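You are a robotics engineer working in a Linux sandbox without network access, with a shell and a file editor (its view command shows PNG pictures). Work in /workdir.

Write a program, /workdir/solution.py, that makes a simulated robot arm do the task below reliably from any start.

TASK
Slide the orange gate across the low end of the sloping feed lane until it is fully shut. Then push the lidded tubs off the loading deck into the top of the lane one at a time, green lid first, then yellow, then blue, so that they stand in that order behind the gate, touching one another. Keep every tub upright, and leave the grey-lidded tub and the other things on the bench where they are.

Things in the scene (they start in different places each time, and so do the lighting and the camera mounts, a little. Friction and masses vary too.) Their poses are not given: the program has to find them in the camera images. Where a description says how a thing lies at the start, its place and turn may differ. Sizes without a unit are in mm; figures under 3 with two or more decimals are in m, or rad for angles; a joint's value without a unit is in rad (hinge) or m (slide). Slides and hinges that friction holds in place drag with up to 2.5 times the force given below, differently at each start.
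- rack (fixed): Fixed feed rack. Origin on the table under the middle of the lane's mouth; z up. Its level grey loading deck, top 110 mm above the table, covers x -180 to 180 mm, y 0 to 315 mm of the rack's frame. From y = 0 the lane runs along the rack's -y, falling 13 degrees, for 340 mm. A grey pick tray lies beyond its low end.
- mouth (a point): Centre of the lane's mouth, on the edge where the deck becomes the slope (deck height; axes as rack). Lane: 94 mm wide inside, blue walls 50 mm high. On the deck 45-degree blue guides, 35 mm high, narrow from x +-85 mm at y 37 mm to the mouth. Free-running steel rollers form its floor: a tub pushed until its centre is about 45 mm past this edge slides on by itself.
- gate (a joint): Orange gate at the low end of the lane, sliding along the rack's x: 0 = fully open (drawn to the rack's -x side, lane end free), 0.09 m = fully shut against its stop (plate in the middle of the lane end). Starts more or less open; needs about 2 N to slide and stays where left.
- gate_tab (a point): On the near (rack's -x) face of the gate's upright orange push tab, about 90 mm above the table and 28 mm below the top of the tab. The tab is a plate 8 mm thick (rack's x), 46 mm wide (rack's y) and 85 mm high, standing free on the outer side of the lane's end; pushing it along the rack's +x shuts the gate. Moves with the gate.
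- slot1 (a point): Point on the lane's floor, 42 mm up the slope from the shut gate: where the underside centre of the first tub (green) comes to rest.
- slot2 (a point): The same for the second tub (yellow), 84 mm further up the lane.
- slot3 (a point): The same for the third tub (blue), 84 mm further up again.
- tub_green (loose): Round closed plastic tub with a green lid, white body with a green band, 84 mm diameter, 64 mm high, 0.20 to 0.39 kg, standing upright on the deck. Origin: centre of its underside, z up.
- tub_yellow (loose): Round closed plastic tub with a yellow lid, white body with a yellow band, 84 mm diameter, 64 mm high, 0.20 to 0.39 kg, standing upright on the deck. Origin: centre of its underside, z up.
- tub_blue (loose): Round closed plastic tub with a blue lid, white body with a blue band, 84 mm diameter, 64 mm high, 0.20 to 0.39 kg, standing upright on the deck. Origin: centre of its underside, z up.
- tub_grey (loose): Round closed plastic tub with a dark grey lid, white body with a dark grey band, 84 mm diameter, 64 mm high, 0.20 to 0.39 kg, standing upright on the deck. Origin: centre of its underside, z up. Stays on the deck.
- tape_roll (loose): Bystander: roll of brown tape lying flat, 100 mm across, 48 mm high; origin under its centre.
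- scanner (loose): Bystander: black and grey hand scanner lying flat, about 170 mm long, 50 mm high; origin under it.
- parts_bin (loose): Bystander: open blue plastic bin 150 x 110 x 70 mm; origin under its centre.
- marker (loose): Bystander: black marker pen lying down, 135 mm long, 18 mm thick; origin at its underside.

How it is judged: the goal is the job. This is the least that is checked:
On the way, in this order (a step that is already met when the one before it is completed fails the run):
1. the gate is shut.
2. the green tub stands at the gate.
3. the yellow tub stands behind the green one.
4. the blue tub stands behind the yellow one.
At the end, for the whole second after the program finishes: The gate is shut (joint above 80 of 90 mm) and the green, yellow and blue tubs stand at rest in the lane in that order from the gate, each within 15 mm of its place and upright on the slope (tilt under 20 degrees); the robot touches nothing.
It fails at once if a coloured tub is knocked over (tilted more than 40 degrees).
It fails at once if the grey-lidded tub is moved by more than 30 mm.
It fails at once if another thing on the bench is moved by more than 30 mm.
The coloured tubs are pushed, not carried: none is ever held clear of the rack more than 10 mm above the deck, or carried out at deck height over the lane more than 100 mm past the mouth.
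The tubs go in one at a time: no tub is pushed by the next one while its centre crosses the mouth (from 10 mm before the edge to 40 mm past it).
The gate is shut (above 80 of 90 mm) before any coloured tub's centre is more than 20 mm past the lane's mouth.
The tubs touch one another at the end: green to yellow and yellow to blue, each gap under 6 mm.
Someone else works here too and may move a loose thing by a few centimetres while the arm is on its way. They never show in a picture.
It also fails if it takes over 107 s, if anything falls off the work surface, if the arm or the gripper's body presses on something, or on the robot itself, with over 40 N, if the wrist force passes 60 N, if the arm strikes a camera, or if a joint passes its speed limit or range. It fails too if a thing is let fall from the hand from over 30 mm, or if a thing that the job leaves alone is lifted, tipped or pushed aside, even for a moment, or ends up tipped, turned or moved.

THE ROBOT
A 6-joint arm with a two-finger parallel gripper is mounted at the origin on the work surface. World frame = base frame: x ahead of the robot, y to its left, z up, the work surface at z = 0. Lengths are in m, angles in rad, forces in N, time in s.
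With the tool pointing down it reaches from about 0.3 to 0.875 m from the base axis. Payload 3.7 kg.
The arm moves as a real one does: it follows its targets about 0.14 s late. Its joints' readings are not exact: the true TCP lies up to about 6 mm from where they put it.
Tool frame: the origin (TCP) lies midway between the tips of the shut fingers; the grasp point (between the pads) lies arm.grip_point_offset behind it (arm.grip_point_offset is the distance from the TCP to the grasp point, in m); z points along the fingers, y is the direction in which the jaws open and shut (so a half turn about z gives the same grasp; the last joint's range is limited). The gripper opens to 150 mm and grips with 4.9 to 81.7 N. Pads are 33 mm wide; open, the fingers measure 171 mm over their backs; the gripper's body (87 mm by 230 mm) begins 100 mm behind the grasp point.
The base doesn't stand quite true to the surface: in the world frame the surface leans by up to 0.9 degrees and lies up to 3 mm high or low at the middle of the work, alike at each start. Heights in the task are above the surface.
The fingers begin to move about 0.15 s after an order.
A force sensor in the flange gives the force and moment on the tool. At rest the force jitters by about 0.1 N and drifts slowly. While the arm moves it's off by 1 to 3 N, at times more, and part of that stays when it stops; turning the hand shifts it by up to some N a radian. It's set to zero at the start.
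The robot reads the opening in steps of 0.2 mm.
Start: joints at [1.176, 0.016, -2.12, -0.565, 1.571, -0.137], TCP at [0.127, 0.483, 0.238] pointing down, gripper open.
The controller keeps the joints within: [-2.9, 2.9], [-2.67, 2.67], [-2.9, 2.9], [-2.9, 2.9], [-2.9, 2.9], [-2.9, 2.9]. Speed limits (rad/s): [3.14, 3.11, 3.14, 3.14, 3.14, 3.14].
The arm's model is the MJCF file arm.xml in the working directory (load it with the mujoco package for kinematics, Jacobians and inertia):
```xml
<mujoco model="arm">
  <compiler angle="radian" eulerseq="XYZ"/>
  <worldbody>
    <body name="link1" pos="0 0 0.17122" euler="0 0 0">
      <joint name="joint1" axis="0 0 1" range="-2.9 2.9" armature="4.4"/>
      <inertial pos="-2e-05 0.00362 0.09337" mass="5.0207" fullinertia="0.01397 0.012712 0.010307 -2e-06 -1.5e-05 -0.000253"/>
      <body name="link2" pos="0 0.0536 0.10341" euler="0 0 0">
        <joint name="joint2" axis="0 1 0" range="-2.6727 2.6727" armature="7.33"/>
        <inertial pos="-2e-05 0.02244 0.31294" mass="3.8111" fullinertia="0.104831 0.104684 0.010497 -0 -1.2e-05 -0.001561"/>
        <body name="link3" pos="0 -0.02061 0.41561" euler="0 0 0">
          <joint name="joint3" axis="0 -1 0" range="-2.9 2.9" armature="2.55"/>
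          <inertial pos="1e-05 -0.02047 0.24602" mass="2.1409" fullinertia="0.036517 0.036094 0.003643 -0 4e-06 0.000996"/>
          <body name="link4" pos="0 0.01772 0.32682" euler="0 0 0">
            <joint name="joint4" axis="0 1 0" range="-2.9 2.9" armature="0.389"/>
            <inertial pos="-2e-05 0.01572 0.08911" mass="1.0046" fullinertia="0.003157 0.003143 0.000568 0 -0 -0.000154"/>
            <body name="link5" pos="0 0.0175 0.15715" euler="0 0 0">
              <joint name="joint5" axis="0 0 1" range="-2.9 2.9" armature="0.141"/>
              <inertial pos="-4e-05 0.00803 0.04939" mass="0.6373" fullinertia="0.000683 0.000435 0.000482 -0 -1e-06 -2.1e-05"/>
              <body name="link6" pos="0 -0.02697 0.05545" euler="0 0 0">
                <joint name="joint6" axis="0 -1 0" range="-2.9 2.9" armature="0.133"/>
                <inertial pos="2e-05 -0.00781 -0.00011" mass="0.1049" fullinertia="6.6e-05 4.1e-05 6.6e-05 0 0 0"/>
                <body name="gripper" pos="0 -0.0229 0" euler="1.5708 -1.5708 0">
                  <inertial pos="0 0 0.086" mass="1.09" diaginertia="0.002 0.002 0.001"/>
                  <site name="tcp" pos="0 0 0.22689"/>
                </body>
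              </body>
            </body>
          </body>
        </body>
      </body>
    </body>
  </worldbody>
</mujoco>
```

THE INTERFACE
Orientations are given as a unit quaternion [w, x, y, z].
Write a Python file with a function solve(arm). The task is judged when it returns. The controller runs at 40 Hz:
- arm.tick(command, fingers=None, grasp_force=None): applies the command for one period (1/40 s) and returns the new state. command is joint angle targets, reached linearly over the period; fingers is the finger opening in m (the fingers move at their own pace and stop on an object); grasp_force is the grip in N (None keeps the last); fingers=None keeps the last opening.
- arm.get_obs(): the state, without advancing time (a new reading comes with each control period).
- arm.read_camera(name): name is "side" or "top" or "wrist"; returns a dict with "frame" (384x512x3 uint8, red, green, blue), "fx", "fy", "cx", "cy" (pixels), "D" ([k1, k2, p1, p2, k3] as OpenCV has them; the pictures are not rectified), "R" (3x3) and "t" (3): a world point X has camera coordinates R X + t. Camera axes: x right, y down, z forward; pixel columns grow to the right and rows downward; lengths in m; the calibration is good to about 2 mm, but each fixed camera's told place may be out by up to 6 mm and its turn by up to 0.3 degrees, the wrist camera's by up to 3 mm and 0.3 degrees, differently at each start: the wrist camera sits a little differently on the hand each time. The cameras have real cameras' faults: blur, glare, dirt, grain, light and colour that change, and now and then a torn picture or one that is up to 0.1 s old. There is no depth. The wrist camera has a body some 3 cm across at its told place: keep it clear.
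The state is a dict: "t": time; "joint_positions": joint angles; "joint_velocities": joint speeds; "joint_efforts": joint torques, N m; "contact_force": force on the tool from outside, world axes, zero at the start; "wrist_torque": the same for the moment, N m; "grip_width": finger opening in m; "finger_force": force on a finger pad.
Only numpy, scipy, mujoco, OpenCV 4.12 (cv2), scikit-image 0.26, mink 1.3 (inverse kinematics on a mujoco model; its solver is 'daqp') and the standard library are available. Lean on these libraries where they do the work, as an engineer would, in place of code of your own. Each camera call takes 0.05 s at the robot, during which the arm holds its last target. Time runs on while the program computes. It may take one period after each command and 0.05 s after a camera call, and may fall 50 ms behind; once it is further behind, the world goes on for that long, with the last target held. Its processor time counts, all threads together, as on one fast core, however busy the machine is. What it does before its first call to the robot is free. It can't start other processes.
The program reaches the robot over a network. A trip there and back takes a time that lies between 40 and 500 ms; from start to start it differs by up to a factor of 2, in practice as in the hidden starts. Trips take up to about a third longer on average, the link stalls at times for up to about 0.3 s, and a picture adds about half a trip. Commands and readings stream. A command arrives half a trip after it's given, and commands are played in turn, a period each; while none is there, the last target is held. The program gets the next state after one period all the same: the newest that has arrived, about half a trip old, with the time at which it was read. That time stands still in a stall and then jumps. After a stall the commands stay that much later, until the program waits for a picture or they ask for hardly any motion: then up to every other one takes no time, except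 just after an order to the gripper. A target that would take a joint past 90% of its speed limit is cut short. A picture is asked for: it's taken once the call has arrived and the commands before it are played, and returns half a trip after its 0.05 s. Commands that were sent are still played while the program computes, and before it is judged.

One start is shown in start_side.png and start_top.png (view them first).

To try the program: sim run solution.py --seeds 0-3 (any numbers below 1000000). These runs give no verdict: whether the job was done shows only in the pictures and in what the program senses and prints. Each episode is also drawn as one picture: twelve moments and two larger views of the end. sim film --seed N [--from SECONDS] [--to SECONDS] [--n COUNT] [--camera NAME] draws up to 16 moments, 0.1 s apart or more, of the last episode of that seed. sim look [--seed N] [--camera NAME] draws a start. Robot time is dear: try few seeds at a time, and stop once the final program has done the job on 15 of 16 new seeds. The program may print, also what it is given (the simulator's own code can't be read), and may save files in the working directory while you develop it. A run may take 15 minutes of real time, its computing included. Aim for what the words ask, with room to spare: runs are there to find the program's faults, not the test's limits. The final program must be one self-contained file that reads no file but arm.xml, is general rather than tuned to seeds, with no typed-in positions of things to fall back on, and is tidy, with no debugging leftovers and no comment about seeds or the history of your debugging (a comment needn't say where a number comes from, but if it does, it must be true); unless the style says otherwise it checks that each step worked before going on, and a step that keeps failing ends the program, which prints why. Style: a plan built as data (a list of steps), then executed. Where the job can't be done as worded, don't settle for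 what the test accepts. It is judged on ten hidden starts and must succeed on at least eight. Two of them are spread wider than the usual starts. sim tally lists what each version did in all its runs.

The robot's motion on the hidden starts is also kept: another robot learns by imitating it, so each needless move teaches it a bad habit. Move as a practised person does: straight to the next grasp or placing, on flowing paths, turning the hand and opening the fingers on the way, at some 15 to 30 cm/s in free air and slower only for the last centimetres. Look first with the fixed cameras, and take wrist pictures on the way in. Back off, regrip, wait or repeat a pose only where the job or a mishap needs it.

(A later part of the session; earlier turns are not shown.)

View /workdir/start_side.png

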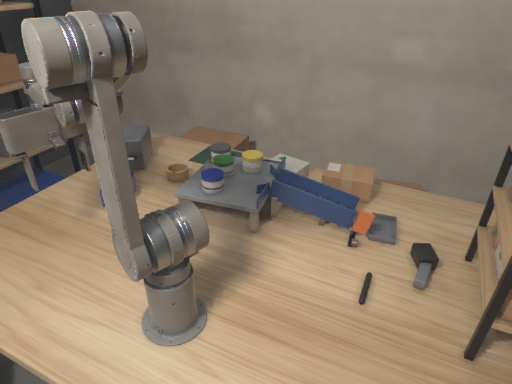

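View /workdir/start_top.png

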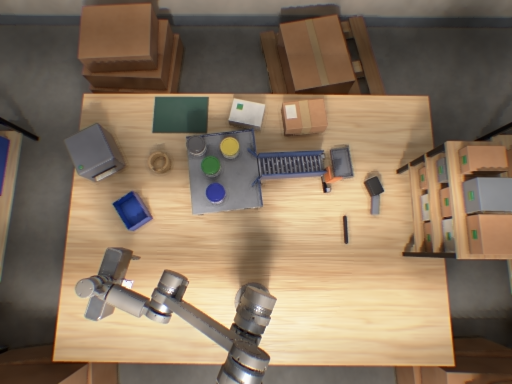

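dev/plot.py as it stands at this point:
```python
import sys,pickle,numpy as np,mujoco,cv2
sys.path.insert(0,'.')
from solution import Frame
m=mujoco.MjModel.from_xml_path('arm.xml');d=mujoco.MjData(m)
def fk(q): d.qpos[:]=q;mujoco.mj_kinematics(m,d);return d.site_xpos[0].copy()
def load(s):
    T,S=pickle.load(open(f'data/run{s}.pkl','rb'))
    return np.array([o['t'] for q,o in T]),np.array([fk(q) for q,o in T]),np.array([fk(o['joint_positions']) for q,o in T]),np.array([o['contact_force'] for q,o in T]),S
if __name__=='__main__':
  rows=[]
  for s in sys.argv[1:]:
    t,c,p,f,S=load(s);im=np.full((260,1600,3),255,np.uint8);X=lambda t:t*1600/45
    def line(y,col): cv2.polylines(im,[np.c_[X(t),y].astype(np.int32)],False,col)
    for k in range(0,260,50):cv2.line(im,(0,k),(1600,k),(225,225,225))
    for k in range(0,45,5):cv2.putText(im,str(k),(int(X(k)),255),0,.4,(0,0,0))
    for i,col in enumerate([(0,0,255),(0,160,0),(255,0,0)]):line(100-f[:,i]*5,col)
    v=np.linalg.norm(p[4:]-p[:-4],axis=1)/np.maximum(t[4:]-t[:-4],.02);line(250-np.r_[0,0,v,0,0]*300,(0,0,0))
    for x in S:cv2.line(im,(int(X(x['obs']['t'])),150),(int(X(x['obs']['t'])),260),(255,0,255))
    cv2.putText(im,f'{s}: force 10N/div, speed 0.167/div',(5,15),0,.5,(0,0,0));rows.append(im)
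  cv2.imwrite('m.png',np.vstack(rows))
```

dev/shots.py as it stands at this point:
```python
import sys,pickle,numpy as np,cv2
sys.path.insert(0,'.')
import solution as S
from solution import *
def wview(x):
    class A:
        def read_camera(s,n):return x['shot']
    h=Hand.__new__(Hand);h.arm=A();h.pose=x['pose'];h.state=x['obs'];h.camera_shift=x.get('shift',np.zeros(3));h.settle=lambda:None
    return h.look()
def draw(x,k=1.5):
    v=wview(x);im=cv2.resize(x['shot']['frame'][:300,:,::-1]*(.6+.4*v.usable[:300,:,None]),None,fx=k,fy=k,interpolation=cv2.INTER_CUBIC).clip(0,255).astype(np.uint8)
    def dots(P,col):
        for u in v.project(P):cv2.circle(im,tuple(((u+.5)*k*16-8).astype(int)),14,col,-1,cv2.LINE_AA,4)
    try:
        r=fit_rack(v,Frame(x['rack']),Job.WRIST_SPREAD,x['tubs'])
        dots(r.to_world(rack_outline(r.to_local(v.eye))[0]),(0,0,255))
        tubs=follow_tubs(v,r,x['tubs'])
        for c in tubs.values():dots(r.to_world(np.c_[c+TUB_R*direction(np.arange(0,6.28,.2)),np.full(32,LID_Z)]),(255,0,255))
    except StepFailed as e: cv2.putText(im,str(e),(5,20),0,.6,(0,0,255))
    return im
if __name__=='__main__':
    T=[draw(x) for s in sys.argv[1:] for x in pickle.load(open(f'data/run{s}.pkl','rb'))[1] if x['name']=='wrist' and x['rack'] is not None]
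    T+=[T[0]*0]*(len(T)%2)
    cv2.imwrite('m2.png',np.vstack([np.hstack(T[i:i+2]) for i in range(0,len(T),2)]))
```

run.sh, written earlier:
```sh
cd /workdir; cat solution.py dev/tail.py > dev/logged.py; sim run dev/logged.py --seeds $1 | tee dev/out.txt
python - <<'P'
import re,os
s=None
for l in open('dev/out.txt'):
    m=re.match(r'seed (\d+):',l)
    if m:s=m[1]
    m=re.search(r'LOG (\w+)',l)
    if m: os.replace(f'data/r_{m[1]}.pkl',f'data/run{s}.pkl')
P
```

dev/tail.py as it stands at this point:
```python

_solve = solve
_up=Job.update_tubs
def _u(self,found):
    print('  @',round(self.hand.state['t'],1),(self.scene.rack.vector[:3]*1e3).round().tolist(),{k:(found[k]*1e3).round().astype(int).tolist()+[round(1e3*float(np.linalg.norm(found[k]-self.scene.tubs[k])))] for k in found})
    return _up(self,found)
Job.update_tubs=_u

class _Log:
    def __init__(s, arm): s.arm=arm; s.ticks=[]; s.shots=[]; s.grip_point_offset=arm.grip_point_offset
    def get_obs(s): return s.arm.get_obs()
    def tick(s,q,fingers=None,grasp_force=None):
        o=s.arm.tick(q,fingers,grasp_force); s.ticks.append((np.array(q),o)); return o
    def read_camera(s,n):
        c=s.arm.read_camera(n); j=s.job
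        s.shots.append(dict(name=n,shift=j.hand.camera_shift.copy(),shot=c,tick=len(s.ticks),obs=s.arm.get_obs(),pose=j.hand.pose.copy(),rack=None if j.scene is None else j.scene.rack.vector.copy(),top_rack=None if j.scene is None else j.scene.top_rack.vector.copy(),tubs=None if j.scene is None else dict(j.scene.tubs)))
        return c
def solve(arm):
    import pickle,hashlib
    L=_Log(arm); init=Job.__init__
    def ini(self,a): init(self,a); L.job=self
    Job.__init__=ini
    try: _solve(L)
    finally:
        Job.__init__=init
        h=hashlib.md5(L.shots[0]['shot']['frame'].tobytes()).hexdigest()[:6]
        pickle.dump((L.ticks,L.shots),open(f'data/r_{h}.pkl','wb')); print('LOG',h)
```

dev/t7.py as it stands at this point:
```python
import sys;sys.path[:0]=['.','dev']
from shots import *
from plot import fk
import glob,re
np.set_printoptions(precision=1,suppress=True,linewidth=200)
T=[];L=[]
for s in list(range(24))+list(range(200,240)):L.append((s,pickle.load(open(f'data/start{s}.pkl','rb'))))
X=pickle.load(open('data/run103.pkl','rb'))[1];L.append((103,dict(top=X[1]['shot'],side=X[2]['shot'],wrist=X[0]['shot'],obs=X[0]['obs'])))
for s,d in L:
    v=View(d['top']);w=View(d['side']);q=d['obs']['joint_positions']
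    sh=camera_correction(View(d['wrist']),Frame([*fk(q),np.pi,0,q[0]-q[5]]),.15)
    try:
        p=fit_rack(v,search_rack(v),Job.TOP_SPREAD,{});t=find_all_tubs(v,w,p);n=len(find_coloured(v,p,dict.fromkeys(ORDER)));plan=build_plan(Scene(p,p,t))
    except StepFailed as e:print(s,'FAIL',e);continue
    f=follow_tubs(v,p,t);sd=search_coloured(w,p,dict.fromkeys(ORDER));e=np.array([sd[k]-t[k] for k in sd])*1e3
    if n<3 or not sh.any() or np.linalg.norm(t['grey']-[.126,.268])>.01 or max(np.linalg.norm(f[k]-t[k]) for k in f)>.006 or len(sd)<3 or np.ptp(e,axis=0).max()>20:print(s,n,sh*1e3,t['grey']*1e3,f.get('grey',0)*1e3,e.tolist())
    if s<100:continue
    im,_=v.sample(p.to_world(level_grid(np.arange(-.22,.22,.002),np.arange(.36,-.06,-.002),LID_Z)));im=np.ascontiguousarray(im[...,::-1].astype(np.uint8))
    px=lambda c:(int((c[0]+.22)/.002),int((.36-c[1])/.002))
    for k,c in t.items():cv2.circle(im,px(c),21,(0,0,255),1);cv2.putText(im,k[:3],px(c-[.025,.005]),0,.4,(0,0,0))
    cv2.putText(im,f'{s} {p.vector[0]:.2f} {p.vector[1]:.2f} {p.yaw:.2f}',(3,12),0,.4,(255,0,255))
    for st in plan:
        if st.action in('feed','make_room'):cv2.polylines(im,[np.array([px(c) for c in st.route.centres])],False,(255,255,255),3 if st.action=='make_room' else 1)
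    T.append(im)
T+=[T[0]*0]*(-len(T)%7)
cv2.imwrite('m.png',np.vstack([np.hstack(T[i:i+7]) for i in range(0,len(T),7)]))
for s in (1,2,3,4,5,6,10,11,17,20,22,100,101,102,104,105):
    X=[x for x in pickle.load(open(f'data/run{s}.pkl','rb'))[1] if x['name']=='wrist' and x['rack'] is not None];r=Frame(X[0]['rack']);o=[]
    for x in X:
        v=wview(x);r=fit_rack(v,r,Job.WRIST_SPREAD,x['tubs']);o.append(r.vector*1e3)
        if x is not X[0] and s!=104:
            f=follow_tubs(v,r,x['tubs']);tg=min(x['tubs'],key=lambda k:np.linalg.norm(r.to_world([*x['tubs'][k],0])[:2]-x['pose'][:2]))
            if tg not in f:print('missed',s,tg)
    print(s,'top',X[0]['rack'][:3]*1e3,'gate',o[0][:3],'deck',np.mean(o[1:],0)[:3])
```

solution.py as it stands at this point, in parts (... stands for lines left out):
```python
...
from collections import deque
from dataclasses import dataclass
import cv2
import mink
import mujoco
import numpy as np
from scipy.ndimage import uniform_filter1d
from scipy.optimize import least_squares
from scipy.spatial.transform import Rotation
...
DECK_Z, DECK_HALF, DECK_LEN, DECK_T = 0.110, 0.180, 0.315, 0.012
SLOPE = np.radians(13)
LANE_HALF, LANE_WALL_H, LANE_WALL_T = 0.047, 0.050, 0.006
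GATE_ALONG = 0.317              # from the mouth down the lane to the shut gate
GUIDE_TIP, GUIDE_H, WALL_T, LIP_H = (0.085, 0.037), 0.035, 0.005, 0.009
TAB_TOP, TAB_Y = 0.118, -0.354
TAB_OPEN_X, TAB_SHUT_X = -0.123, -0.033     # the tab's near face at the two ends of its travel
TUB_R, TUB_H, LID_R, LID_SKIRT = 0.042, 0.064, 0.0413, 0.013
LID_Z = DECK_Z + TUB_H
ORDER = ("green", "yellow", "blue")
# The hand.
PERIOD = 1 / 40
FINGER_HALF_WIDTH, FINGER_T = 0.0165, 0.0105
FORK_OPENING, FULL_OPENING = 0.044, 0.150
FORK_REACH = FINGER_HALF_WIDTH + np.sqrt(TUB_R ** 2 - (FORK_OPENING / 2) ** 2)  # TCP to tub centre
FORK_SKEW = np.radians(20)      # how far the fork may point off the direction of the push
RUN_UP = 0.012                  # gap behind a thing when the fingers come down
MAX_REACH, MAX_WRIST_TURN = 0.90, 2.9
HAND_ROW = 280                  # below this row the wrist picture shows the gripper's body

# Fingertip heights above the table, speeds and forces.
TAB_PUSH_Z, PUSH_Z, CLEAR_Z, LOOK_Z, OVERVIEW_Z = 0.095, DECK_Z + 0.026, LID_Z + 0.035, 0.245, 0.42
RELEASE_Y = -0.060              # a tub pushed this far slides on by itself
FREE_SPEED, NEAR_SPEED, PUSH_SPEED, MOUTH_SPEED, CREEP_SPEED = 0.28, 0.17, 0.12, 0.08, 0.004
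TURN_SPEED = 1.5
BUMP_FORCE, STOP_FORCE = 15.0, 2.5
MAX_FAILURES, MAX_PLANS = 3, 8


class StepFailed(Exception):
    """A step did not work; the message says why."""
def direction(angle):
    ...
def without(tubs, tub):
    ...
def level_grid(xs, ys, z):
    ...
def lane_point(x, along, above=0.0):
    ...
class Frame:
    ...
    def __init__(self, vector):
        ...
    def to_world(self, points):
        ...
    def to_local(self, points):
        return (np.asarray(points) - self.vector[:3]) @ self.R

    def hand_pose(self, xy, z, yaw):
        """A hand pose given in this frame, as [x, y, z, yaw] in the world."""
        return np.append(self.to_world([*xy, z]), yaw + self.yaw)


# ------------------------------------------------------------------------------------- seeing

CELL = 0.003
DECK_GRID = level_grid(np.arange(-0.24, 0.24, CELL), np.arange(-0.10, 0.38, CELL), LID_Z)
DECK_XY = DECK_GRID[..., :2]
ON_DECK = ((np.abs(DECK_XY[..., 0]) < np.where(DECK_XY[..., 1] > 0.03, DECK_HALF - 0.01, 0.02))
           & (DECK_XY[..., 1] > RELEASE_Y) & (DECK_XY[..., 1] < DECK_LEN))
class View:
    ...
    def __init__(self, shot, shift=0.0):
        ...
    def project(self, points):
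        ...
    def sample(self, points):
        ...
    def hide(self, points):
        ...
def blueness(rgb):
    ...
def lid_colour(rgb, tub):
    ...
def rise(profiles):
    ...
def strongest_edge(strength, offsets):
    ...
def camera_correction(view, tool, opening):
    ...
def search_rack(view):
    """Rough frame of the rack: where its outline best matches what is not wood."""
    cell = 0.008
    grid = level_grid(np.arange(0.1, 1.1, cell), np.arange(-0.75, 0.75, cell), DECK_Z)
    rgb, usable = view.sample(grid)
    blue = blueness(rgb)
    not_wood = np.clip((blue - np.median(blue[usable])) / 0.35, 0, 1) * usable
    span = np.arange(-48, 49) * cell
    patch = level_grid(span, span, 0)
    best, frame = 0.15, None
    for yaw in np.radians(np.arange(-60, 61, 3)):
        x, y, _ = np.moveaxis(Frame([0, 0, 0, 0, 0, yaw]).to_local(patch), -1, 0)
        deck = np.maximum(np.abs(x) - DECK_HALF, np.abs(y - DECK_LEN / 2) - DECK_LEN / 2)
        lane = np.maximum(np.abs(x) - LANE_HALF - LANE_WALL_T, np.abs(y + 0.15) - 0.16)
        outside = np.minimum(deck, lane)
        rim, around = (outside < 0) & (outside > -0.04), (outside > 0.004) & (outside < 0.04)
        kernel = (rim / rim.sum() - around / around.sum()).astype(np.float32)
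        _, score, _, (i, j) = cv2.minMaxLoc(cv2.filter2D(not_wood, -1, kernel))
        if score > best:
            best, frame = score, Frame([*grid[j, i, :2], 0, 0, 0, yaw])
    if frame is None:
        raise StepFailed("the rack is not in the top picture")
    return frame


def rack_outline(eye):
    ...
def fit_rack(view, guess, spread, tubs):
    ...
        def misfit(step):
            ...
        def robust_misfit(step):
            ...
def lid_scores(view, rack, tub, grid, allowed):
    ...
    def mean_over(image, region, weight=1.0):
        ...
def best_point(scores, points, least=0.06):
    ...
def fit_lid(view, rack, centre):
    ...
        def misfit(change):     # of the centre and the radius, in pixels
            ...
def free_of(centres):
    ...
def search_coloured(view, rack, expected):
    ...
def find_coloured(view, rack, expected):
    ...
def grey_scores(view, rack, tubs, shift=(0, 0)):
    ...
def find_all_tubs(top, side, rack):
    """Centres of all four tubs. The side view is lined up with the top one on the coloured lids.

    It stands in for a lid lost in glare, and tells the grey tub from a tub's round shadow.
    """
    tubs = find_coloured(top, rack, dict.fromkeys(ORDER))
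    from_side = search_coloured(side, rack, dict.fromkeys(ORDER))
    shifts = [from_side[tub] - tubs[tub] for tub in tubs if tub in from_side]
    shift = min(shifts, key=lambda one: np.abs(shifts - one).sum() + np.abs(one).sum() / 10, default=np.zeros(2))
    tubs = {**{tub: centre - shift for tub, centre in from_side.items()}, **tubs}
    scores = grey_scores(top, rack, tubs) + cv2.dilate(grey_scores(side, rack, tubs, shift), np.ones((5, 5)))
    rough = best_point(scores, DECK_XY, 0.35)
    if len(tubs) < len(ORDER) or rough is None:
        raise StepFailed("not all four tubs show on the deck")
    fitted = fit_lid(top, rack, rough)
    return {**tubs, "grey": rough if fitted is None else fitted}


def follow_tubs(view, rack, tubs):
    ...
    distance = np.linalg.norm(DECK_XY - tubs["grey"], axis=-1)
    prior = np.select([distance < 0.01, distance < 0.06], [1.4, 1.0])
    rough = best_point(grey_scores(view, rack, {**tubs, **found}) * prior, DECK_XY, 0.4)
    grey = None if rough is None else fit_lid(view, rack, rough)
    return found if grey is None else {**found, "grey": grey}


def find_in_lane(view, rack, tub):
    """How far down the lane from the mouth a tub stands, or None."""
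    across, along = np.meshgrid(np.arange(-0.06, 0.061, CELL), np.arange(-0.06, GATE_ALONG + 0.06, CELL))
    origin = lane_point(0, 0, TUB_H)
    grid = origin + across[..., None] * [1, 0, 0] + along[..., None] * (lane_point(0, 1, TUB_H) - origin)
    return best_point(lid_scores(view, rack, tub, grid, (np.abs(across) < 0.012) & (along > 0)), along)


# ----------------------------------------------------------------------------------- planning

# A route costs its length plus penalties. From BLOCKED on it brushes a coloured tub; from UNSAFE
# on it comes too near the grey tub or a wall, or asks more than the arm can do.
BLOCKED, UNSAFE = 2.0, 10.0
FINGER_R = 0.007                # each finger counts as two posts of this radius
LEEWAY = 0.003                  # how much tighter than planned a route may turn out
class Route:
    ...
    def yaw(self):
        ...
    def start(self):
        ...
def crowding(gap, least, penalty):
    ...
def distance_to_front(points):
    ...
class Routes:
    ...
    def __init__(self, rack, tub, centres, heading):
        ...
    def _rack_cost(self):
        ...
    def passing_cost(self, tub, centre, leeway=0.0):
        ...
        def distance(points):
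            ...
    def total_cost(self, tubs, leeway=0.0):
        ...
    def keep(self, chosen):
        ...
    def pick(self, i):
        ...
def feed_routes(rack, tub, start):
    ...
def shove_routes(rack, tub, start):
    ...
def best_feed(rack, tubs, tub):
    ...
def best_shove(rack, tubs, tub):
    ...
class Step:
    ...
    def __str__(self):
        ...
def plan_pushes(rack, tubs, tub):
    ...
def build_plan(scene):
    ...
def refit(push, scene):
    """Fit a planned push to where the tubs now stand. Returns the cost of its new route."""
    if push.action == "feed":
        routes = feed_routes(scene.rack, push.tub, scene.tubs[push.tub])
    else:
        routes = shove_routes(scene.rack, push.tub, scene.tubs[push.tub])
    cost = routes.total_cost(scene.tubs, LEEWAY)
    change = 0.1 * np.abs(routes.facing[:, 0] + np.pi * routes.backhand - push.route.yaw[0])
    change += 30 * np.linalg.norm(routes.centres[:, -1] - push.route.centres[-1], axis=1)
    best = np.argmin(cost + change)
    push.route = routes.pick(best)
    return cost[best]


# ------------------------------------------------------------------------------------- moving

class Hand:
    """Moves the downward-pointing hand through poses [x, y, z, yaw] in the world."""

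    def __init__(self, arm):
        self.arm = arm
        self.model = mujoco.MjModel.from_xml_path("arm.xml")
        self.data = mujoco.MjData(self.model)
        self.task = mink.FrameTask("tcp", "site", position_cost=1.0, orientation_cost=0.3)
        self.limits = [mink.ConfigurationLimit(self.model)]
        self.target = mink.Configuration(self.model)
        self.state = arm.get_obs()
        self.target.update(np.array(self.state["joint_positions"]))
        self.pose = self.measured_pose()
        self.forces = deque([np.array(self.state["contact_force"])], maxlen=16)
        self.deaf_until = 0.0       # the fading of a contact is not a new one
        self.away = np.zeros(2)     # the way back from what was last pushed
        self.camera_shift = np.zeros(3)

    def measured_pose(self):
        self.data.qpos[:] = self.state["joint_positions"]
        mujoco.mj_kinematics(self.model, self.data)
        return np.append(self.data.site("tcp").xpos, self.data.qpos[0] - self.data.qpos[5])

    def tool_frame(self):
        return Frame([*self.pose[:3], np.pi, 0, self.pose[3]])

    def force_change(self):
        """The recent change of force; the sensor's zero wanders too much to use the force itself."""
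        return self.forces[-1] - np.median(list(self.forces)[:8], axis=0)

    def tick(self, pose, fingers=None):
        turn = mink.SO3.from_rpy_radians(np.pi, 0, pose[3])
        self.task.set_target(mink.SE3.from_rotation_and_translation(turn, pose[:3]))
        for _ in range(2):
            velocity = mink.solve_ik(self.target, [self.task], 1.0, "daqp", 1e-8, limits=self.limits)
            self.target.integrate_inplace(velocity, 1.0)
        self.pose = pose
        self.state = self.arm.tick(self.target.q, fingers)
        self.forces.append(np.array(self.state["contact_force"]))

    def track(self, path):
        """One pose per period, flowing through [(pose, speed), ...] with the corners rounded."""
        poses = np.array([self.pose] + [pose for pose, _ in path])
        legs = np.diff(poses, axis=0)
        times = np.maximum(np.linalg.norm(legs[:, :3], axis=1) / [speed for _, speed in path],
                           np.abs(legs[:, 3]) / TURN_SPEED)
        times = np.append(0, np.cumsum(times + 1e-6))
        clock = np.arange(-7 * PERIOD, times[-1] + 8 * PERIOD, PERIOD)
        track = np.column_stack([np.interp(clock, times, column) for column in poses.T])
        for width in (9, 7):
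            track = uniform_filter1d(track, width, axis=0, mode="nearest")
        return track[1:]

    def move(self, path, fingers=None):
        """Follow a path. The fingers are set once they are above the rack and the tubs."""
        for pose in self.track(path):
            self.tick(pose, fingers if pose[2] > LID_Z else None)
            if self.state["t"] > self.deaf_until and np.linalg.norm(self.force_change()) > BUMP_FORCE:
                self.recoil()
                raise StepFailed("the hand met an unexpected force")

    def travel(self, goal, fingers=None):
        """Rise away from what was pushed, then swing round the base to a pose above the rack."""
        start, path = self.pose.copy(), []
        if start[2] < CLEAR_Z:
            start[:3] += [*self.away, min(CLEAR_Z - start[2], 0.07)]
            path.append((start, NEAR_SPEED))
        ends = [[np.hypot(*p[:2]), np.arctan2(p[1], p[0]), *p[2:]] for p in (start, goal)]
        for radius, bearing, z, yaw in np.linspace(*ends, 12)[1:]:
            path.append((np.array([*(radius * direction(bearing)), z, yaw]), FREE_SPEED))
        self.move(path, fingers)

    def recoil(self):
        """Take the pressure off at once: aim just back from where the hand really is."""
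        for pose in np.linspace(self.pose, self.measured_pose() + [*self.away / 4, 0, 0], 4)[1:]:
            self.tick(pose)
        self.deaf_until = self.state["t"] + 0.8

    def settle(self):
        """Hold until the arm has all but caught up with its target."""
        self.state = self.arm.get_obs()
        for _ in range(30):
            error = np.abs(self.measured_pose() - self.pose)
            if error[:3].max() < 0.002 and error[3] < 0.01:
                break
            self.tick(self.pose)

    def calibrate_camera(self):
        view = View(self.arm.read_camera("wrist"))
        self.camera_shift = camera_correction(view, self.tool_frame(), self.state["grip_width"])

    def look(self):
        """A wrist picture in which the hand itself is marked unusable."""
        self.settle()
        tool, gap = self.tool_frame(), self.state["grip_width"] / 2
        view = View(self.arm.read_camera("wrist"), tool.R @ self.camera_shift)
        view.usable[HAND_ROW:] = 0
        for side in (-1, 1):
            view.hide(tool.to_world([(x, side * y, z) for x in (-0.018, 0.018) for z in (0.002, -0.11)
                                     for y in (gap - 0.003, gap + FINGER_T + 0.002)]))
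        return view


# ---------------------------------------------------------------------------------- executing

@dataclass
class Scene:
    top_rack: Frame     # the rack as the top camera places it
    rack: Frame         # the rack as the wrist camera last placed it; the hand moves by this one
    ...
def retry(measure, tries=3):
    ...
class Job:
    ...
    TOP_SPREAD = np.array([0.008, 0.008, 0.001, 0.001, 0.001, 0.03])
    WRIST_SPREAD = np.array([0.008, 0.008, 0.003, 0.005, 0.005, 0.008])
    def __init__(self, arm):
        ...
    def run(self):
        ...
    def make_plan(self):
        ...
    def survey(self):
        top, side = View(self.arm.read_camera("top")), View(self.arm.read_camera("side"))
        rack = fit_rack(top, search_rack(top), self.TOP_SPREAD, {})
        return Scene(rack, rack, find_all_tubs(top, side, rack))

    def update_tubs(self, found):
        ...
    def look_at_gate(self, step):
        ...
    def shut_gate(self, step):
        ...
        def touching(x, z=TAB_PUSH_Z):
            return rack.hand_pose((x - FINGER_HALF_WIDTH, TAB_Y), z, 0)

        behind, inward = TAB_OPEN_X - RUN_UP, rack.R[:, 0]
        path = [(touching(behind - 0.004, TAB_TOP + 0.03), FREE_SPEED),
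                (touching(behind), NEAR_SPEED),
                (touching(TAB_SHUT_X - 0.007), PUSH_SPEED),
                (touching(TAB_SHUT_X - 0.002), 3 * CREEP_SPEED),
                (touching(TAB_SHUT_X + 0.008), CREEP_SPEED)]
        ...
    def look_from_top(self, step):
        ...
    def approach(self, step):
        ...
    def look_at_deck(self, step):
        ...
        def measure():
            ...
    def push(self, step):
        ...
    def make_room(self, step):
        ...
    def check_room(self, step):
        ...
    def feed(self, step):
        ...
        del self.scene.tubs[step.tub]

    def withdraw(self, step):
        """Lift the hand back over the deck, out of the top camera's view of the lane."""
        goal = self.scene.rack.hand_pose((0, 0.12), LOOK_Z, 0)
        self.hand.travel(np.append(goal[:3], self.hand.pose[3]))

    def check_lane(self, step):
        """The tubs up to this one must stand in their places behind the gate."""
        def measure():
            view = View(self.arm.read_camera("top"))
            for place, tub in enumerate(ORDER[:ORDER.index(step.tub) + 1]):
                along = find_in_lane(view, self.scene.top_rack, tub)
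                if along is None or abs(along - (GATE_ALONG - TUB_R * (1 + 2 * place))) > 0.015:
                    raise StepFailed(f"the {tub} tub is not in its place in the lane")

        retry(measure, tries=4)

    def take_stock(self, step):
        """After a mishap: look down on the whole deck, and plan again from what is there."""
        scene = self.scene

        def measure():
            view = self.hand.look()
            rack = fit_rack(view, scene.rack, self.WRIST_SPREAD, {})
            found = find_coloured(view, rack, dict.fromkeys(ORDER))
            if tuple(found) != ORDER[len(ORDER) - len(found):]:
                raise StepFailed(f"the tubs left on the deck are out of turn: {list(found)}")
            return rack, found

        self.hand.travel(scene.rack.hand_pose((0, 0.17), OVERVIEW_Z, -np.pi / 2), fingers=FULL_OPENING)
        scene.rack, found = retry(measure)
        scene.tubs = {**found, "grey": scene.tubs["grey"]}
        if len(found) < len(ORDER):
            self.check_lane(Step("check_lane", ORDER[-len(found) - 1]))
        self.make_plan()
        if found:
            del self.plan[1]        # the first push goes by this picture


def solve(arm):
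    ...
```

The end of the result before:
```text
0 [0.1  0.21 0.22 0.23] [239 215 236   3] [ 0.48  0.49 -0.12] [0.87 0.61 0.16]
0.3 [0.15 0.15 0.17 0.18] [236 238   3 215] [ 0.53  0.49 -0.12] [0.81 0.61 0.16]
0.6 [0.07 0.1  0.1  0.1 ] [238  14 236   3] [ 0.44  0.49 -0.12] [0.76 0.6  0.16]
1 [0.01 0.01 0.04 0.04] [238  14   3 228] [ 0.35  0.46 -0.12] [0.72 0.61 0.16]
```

```bash
cd /workdir; python - <<'E'
s=open('solution.py').read()
def rep(a,b):
    global s
    assert a in s,a
    s=s.replace(a,b)
rep('''    blue = blueness(rgb)
    not_wood = np.clip((blue - np.median(blue[usable])) / 0.35, 0, 1) * usable
''','''    cool = blueness(rgb) - 0.2 * np.log(rgb[..., 0] + 12)      # darkness still tells where wood glares white
    wood, other = np.percentile(cool[usable], [50, 90])
    not_wood = np.clip((cool - wood) / (other - wood + 1e-3), 0, 1) * usable
    distance = np.linalg.norm(grid[..., :2], axis=-1)
    in_reach = (distance > MIN_REACH) & (distance < MAX_REACH)
''')
rep('''        _, score, _, (i, j) = cv2.minMaxLoc(cv2.filter2D(not_wood, -1, kernel))
''','''        scores = cv2.filter2D(not_wood, -1, kernel, borderType=cv2.BORDER_CONSTANT)
        _, score, _, (i, j) = cv2.minMaxLoc(scores * in_reach)
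''')
rep("MAX_REACH, MAX_WRIST_TURN = 0.90, 2.9","MIN_REACH, MAX_REACH, MAX_WRIST_TURN = 0.30, 0.90, 2.9")
rep("best, frame = 0.15, None","best, frame = 0.2, None")
rep("shift = min(shifts, key=lambda one: np.abs(shifts - one).sum() + np.abs(one).sum() / 10, default=np.zeros(2))","shift = np.median(shifts, 0) if shifts else np.zeros(2)")
open('solution.py','w').write(s)
E
python dev/t7.py | cut -c1-120 | head -12; bash dev/run.sh 103,104,239,225,204 | grep -v "^    plan: look" | cut -c1-200
```

```text
7 3 [-0.7  0.5  0. ] [129.9 272.5] [130.3 272.2] [[-17.499027246776322, -6.36028432179668], [-6.25446766839002, 3.969562
21 3 [-2.  -0.6  0. ] [125.1 271. ] [125.1 271. ] [[-47.85213257059412, -23.64362918050582], [-30.38660132681526, -20.57
22 3 [-0.2 -0.8  0. ] [125.8 271.9] [125.8 271.9] [[-28.818997153942988, -10.437131923140026], [-5.252387839396105, 0.34
225 3 [ 0.2 -2.1  0. ] [131.4 271.2] [131.4 271.2] [[-25.045054761843453, -16.25323345032695], [-4.737620868719566, -2.4
236 3 [ 0.7 -1.6  0. ] [129.2 270.2] [129.3 269.9] [[-10.372330721191119, -6.153701751950013], [2.9707656624840055, 6.25
1 top [556.8 161.8  -0.1] gate [556.  155.   -5.5] deck [561.5 151.7  -5.3]
2 top [543.7  -5.9   0.1] gate [532.5  -5.9  -6.4] deck [533.6  -5.4  -6.9]
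3 top [506.    8.6   0.1] gate [503.1  16.1  -3.9] deck [502.9  13.6  -3.9]
4 top [530.7  96.   -0. ] gate [531.2  99.8  -7.1] deck [533.6  97.7  -7.5]
5 top [589.5 -19.8  -0. ] gate [591.4 -17.4  -6.4] deck [588.5 -19.8  -8. ]
6 top [504.7  76.    0.1] gate [501.7  81.4  -2.4] deck [505.5  79.2  -2.8]
10 top [529.6  -8.8  -0. ] gate [525.3  -6.1  -5.8] deck [526.7  -8.   -7.1]
seed 103: ran (32.23 s, 0.19 s of it while the program computed)
  peaks (forces smoothed over 0.04 s; joint_speed as a share of its limit): {'wrist_N': 28.78, 'joint_speed': 0.43}
  printed:
      @ 8.7 [497.0, 67.0, -4.0] {'green': [-112, 103, 0], 'yellow': [7, 227, 1], 'blue': [94, 146, 1], 'grey': [131, 267, 0]}
      @ 12.1 [497.0, 65.0, -5.0] {'green': [-113, 104, 1], 'yellow': [5, 226, 2]}
      @ 18.1 [499.0, 66.0, -6.0] {'yellow': [7, 227, 2], 'blue': [93, 147, 2]}
      @ 25.0 [496.0, 63.0, -6.0] {'blue': [93, 148, 0], 'grey': [131, 269, 1]}
    done: the gate is shut and the tubs stand in the lane
    LOG e92609
seed 104: ran (30.99 s, 0.24 s of it while the program computed)
  peaks (forces smoothed over 0.04 s; joint_speed as a share of its limit): {'wrist_N': 17.48, 'joint_speed': 0.54}
  printed:
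      @ 8.1 [560.0, 89.0, -5.0] {'green': [12, 213, 0], 'yellow': [111, 147, 0], 'blue': [-86, 156, 0], 'grey': [124, 269, 0]}
      @ 11.8 [563.0, 89.0, -5.0] {'green': [14, 212, 2], 'yellow': [112, 147, 1], 'blue': [-85, 154, 2], 'grey': [123, 269, 1]}
      @ 18.0 [565.0, 88.0, -6.0] {'yellow': [111, 147, 1], 'grey': [123, 269, 0]}
      @ 24.1 [562.0, 88.0, -5.0] {'blue': [-86, 154, 1]}
    done: the gate is shut and the tubs stand in the lane
    LOG bfd57a
seed 239: ran (30.57 s, 0.2 s of it while the program computed)
  peaks (forces smoothed over 0.04 s; joint_speed as a share of its limit): {'wrist_N': 13.73, 'joint_speed': 0.55}
  printed:
      @ 8.6 [590.0, -104.0, -6.0] {'green': [64, 110, 0], 'yellow': [-111, 119, 0], 'blue': [-11, 197, 0]}
      @ 12.0 [594.0, -106.0, -5.0] {'green': [65, 108, 3], 'yellow': [-111, 117, 2], 'blue': [-10, 195, 2]}
      @ 17.4 [591.0, -104.0, -5.0] {'yellow': [-110, 117, 1], 'blue': [-12, 195, 2]}
    'check lane yellow' failed: the green tub is not in its place in the lane
    'take stock' failed: the green tub is not in its place in the lane
    'take stock' failed: the yellow tub is not in its place in the lane
    stopped: 'take stock' keeps failing: the green tub is not in its place in the lane
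    LOG 4ea8c7
seed 225: ran (35.35 s, 0.31 s of it while the program computed)
  peaks (forces smoothed over 0.04 s; joint_speed as a share of its limit): {'wrist_N': 24.13, 'joint_speed': 0.54}
  printed:
      @ 8.2 [504.0, 104.0, -4.0] {'green': [-5, 220, 0], 'yellow': [-82, 118, 0], 'blue': [34, 93, 0], 'grey': [131, 271, 0]}
      @ 11.3 [504.0, 100.0, -4.0] {'green': [-4, 221, 1], 'blue': [34, 94, 1]}
      @ 16.0 [506.0, 102.0, -4.0] {'green': [-4, 222, 1], 'yellow': [-82, 119, 1], 'blue': [112, 147, 2], 'grey': [133, 273, 2]}
      @ 22.1 [505.0, 102.0, -3.0] {'yellow': [-82, 118, 1], 'blue': [107, 145, 5]}
      @ 28.1 [504.0, 100.0, -4.0] {'blue': [108, 147, 2], 'grey': [130, 270, 4]}
    done: the gate is shut and the tubs stand in the lane
    LOG 964e50
seed 204: ran (30.17 s, 0.22 s of it while the program computed)
  peaks (forces smoothed over 0.04 s; joint_speed as a share of its limit): {'wrist_N': 16.07, 'joint_speed': 0.57}
  printed:
      @ 8.3 [583.0, 50.0, -8.0] {'green': [-77, 120, 1], 'yellow': [104, 122, 0], 'blue': [10, 223, 1], 'grey': [125, 266, 4]}
      @ 11.7 [584.0, 48.0, -7.0] {'green': [-78, 122, 2], 'yellow': [104, 124, 2], 'blue': [8, 223, 2]}
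      @ 17.2 [588.0, 47.0, -8.0] {'yellow': [102, 122, 3], 'blue': [8, 223, 0], 'grey': [122, 268, 4]}
      @ 23.1 [586.0, 48.0, -7.0] {'blue': [9, 224, 1], 'grey': [121, 268, 1]}
    done: the gate is shut and the tubs stand in the lane
    LOG 265a77
seed 103 drawn, picture: /workdir/pics/film_89_103.png
seed 104 drawn, picture: /workdir/pics/film_89_104.png
seed 204 drawn, picture: /workdir/pics/film_89_204.png
seed 225 drawn, picture: /workdir/pics/film_89_225.png
seed 239 drawn, picture: /workdir/pics/film_89_239.png
5 run
```

```bash
cd /workdir; python - <<'E'
import sys,pickle;sys.path[:0]=['.','dev']
import solution as S
from solution import *
bp=S.best_point;out=[]
def b(sc,p,least=.06):out.append((round(float(sc.max()),2),round(float(bp(sc,p,0)),3)));return bp(sc,p,least)
S.best_point=b
X=[x for x in pickle.load(open('data/run239.pkl','rb'))[1] if x['name']=='top']
for x in X[2:]:
    out.clear()
    for t in ORDER[:2]:find_in_lane(View(x['shot']),Frame(X[-1]['top_rack']),t)
    print(out)
cv2.imwrite('m2.png',np.hstack([cv2.resize(X[i]['shot']['frame'][110:230,200:400,::-1],None,fx=4,fy=4) for i in (3,-1)]))
E
python dev/plot.py 103 225 102 101; python dev/shots.py 225 >/dev/null 2>&1 <<< "" && cp m2.png m3.png; python - <<'E'
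import pickle,cv2,numpy as np
X=[x for x in pickle.load(open('/workdir/data/run239.pkl','rb'))[1] if x['name']=='top']
cv2.imwrite('/workdir/m2.png',np.hstack([cv2.resize(X[i]['shot']['frame'][110:230,200:400,::-1],None,fx=4,fy=4) for i in (3,-1)]))
E
```

View /workdir/m2.png

View /workdir/m.png

```text
[(0.08, 0.27), (0.05, 0.297)]
[(0.02, 0.273), (0.04, 0.321)]
[(0.06, 0.276), (0.04, 0.318)]
[(0.05, 0.273), (0.04, 0.318)]
[(0.03, 0.273), (0.04, 0.318)]
[(0.04, 0.276), (0.04, 0.318)]
[(0.07, 0.273), (0.04, 0.315)]
[(0.05, 0.273), (0.04, 0.315)]
[(0.03, 0.273), (0.04, 0.321)]
[(0.03, 0.273), (0.04, 0.318)]
[(0.02, 0.273), (0.04, 0.321)]
[(0.06, 0.276), (0.04, 0.318)]
[(0.08, 0.276), (0.04, 0.315)]
[(0.03, 0.273), (0.04, 0.321)]
[(0.06, 0.276), (0.04, 0.318)]
[(0.05, 0.273), (0.04, 0.318)]
[(0.03, 0.273), (0.04, 0.321)]
```

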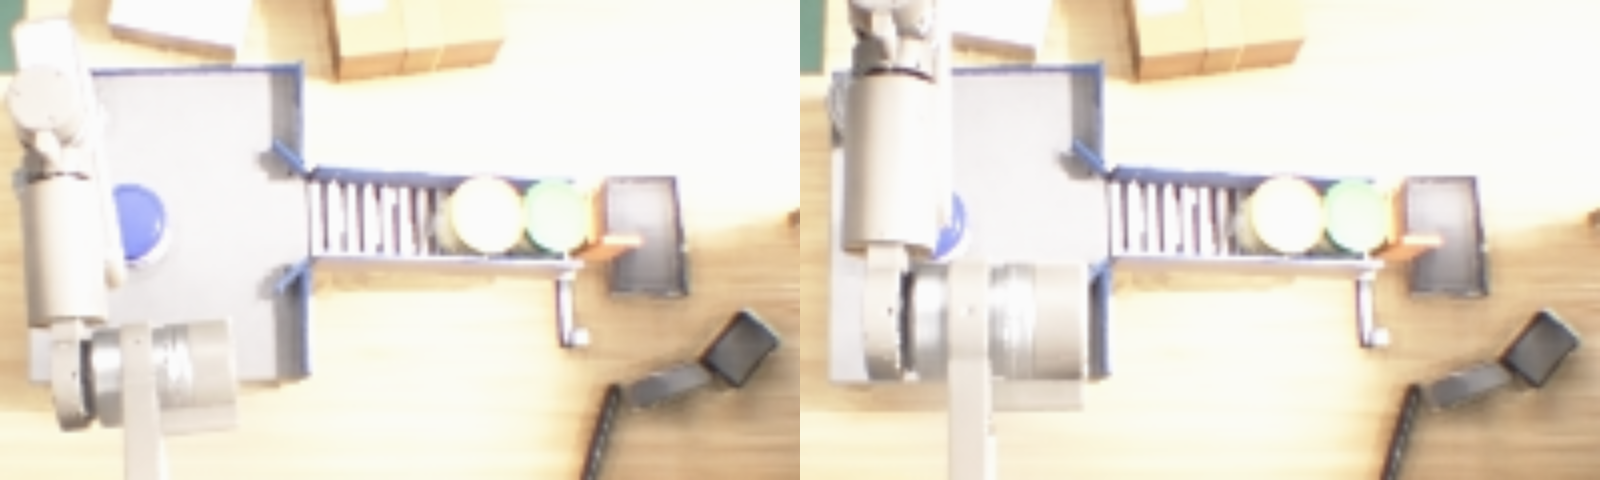

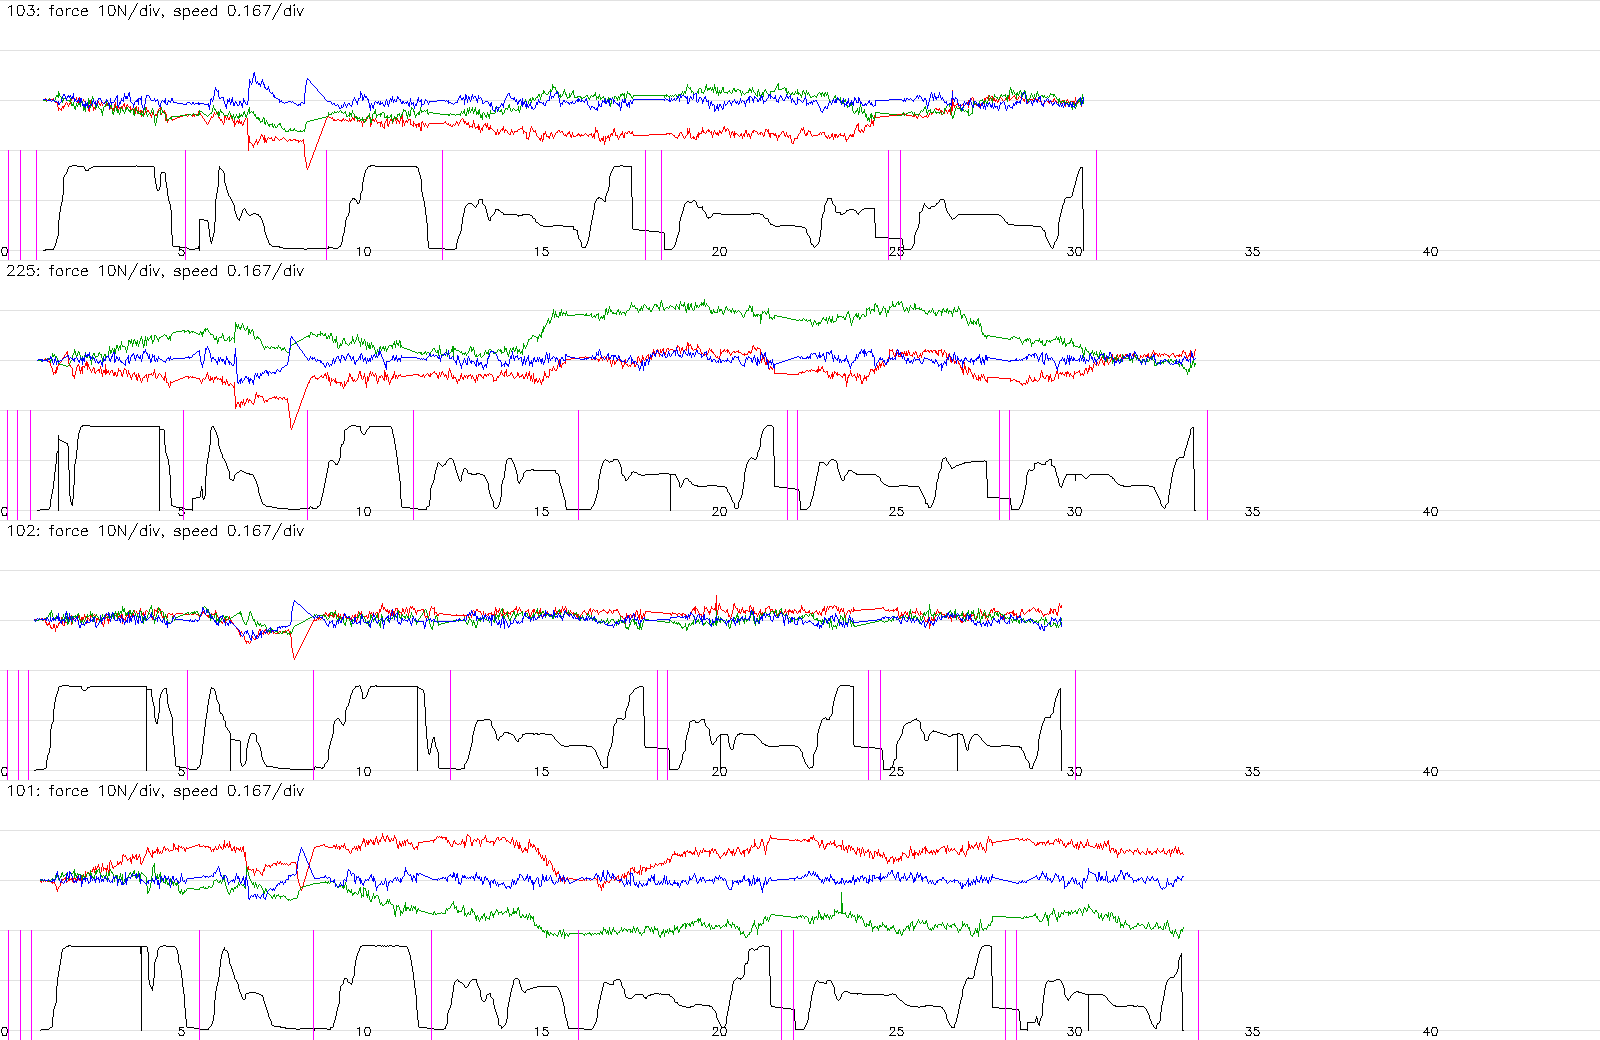

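```bash
cd /workdir; python - <<'E'
s=open('solution.py').read()
def rep(a,b):
    global s
    assert a in s,a
    s=s.replace(a,b)
def cut(a,b,new=''):
    global s
    i=s.index(a);j=s.index(b,i);s=s[:i]+new+s[j:]
rep('''    """Centres of all four tubs. The side view is lined up with the top one on the coloured lids.

    It stands in for a lid lost in glare, and tells the grey tub from a tub's round shadow.
''','''    """Centres of all four tubs, and the rack's frame for the side camera, lined up on the lids.

    The side view stands in for a lid lost in glare, and tells the grey tub from a round shadow.
''')
rep('''    return {**tubs, "grey": rough if fitted is None else fitted}
''','''    tubs["grey"] = rough if fitted is None else fitted
    return tubs, Frame([*rack.to_world([*shift, 0]), *rack.vector[3:]])
''')
rep('''        return Scene(rack, rack, find_all_tubs(top, side, rack))
''','''        tubs, side_rack = find_all_tubs(top, side, rack)
        return Scene(rack, side_rack, rack, tubs)
''')
rep('''    rack: Frame         # the rack as the wrist''','''    side_rack: Frame    # the same for the side camera
    rack: Frame         # the rack as the wrist''')
cut('def find_in_lane(','# ------------------------------------------------------','''def off_place(view, rack, tub):
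    """How far a tub stands from its place behind the gate; infinite if it does not show in the lane."""
    across, along = np.meshgrid(np.arange(-0.06, 0.061, CELL), np.arange(-0.06, GATE_ALONG + 0.06, CELL))
    origin = lane_point(0, 0, TUB_H)
    grid = origin + across[..., None] * [1, 0, 0] + along[..., None] * (lane_point(0, 1, TUB_H) - origin)
    found = best_point(lid_scores(view, rack, tub, grid, (np.abs(across) < 0.015) & (along > 0)), along)
    return np.inf if found is None else abs(GATE_ALONG - TUB_R * (1 + 2 * ORDER.index(tub)) - found)


''')
cut('    def check_lane(','    def take_stock(','''    def check_lane(self, step):
        """The tubs up to this one must show in their places, from above or, failing that, the side."""
        doubtful = ORDER[:ORDER.index(step.tub) + 1]
        for camera, rack, tolerance in 2 * [("top", self.scene.top_rack, 0.012),
                                            ("side", self.scene.side_rack, 0.025)]:
            view = View(self.arm.read_camera(camera))
            doubtful = [tub for tub in doubtful if off_place(view, rack, tub) > tolerance]
            if not doubtful:
                return
        raise StepFailed(f"the {doubtful[0]} tub is not in its place in the lane")

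''')
rep('''                (touching(TAB_SHUT_X - 0.002), 3 * CREEP_SPEED),
                (touching(TAB_SHUT_X + 0.008), CREEP_SPEED)]''','''                (touching(TAB_SHUT_X - 0.0015), 4 * CREEP_SPEED),
                (touching(TAB_SHUT_X + 0.001), CREEP_SPEED),
                (touching(TAB_SHUT_X + 0.007), CREEP_SPEED / 2)]''')
rep("0.08, 0.004\n","0.08, 0.003\n")
open('solution.py','w').write(s)
s=open('dev/tail.py').read()
s=s.replace("Job.update_tubs=_u\n","""Job.update_tubs=_u
""").replace("    try: _solve(L)\n","""    try:
        _solve(L)
        sc=L.job.scene
        if sc:
            print('  end offsets mm',{c:[round(min(off_place(v,r,t),9)*1e3) for t in ORDER] for c,r in (('side',sc.side_rack),('top',sc.top_rack)) for v in [View(L.read_camera(c))]})
""")
open('dev/tail.py','w').write(s)
E
sed -i 's/t=find_all_tubs(v,w,p)/t=find_all_tubs(v,w,p)[0]/; s/Scene(p,p,t)/Scene(p,p,p,t)/' dev/t7.py
bash dev/run.sh 239,106-110 | grep -v "^    plan: look" | cut -c1-200
```

```text
seed 239: ran (31.21 s, 0.33 s of it while the program computed)
  peaks (forces smoothed over 0.04 s; joint_speed as a share of its limit): {'wrist_N': 10.09, 'joint_speed': 0.55}
  printed:
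      @ 8.7 [590.0, -104.0, -6.0] {'green': [64, 110, 1], 'blue': [-11, 197, 0], 'grey': [126, 270, 1]}
      @ 12.1 [594.0, -106.0, -5.0] {'green': [65, 108, 2], 'yellow': [-111, 117, 2], 'blue': [-10, 195, 2]}
      @ 17.7 [591.0, -104.0, -5.0] {'yellow': [-110, 117, 1], 'blue': [-12, 195, 2]}
      @ 23.8 [592.0, -104.0, -5.0] {'blue': [-11, 196, 1], 'grey': [127, 269, 2]}
    done: the gate is shut and the tubs stand in the lane
      end offsets mm {'side': [8, 5, 5], 'top': [1, 9000, 20]}
    LOG 4ea8c7
seed 106: ran (31.57 s, 0.26 s of it while the program computed)
  peaks (forces smoothed over 0.04 s; joint_speed as a share of its limit): {'wrist_N': 8.52, 'joint_speed': 0.57}
  printed:
      @ 8.6 [549.0, -13.0, -5.0] {'green': [-36, 259, 0], 'yellow': [115, 122, 0], 'blue': [-86, 124, 0], 'grey': [125, 270, 0]}
      @ 12.3 [550.0, -15.0, -4.0] {'green': [-35, 258, 2], 'blue': [-84, 124, 2], 'grey': [123, 268, 3]}
      @ 18.9 [553.0, -16.0, -5.0] {'yellow': [114, 121, 1], 'grey': [125, 267, 2]}
      @ 24.5 [549.0, -14.0, -4.0] {'blue': [-84, 123, 1]}
    done: the gate is shut and the tubs stand in the lane
      end offsets mm {'side': [5, 2, 2], 'top': [2, 1, 1]}
    LOG 77571a
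seed 107: ran (29.65 s, 0.25 s of it while the program computed)
  peaks (forces smoothed over 0.04 s; joint_speed as a share of its limit): {'wrist_N': 14.05, 'joint_speed': 0.56}
  printed:
      @ 7.8 [516.0, 83.0, -5.0] {'green': [-92, 129, 2], 'yellow': [8, 219, 2], 'blue': [88, 125, 0], 'grey': [125, 263, 0]}
      @ 11.0 [518.0, 81.0, -6.0] {'green': [-93, 128, 1], 'yellow': [9, 218, 1], 'blue': [82, 122, 7]}
      @ 16.7 [520.0, 79.0, -6.0] {'yellow': [10, 219, 1], 'blue': [88, 126, 7], 'grey': [123, 264, 3]}
      @ 22.7 [521.0, 78.0, -7.0] {'blue': [88, 125, 1]}
    done: the gate is shut and the tubs stand in the lane
      end offsets mm {'side': [8, 5, 5], 'top': [2, 1, 1]}
    LOG b7910e
seed 108: ran (32.97 s, 0.28 s of it while the program computed)
  peaks (forces smoothed over 0.04 s; joint_speed as a share of its limit): {'wrist_N': 10.45, 'joint_speed': 0.58}
  printed:
      @ 9.4 [589.0, -58.0, -6.0] {'green': [-101, 143, 0], 'yellow': [-9, 222, 0], 'blue': [98, 117, 0], 'grey': [130, 272, 0]}
      @ 13.0 [590.0, -60.0, -7.0] {'green': [-100, 142, 1], 'yellow': [-8, 223, 1]}
      @ 19.2 [591.0, -59.0, -8.0] {'yellow': [-8, 221, 1], 'blue': [103, 114, 6], 'grey': [128, 270, 2]}
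      @ 25.4 [593.0, -59.0, -8.0] {'blue': [97, 116, 6], 'grey': [129, 274, 3]}
    done: the gate is shut and the tubs stand in the lane
      end offsets mm {'side': [8, 2, 2], 'top': [2, 1, 2]}
    LOG e3ca68
seed 109: ran (30.48 s, 0.27 s of it while the program computed)
  peaks (forces smoothed over 0.04 s; joint_speed as a share of its limit): {'wrist_N': 17.93, 'joint_speed': 0.54}
  printed:
      @ 7.7 [555.0, 136.0, -5.0] {'green': [-79, 125, 0], 'yellow': [-34, 232, 3], 'blue': [95, 110, 0], 'grey': [123, 267, 0]}
      @ 11.1 [554.0, 134.0, -5.0] {'green': [-79, 123, 2], 'yellow': [-36, 231, 2], 'blue': [95, 110, 0]}
      @ 17.0 [554.0, 136.0, -6.0] {'yellow': [-35, 231, 1], 'blue': [96, 110, 1], 'grey': [121, 267, 2]}
      @ 23.2 [556.0, 136.0, -6.0] {'blue': [96, 109, 1]}
    done: the gate is shut and the tubs stand in the lane
      end offsets mm {'side': [2, 1, 4], 'top': [2, 4, 1]}
    LOG ecfdf4
seed 110: ran (29.64 s, 0.28 s of it while the program computed)
  peaks (forces smoothed over 0.04 s; joint_speed as a share of its limit): {'wrist_N': 9.91, 'joint_speed': 0.56}
  printed:
      @ 7.4 [518.0, 120.0, -4.0] {'green': [6, 217, 0], 'yellow': [81, 117, 0], 'blue': [-108, 135, 0], 'grey': [128, 269, 0]}
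      @ 10.9 [520.0, 120.0, -4.0] {'green': [8, 217, 2], 'yellow': [83, 115, 3], 'blue': [-107, 133, 2], 'grey': [128, 269, 0]}
      @ 16.8 [522.0, 119.0, -4.0] {'yellow': [81, 115, 2], 'blue': [-108, 134, 1]}
      @ 22.3 [519.0, 120.0, -3.0] {'blue': [-108, 133, 1]}
    done: the gate is shut and the tubs stand in the lane
      end offsets mm {'side': [2, 2, 1], 'top': [2, 1, 2]}
    LOG 3447f4
seed 106 drawn, picture: /workdir/pics/film_95_106.png
seed 107 drawn, picture: /workdir/pics/film_95_107.png
seed 108 drawn, picture: /workdir/pics/film_95_108.png
seed 109 drawn, picture: /workdir/pics/film_95_109.png
seed 110 drawn, picture: /workdir/pics/film_95_110.png
seed 239 drawn, picture: /workdir/pics/film_95_239.png
6 run
```

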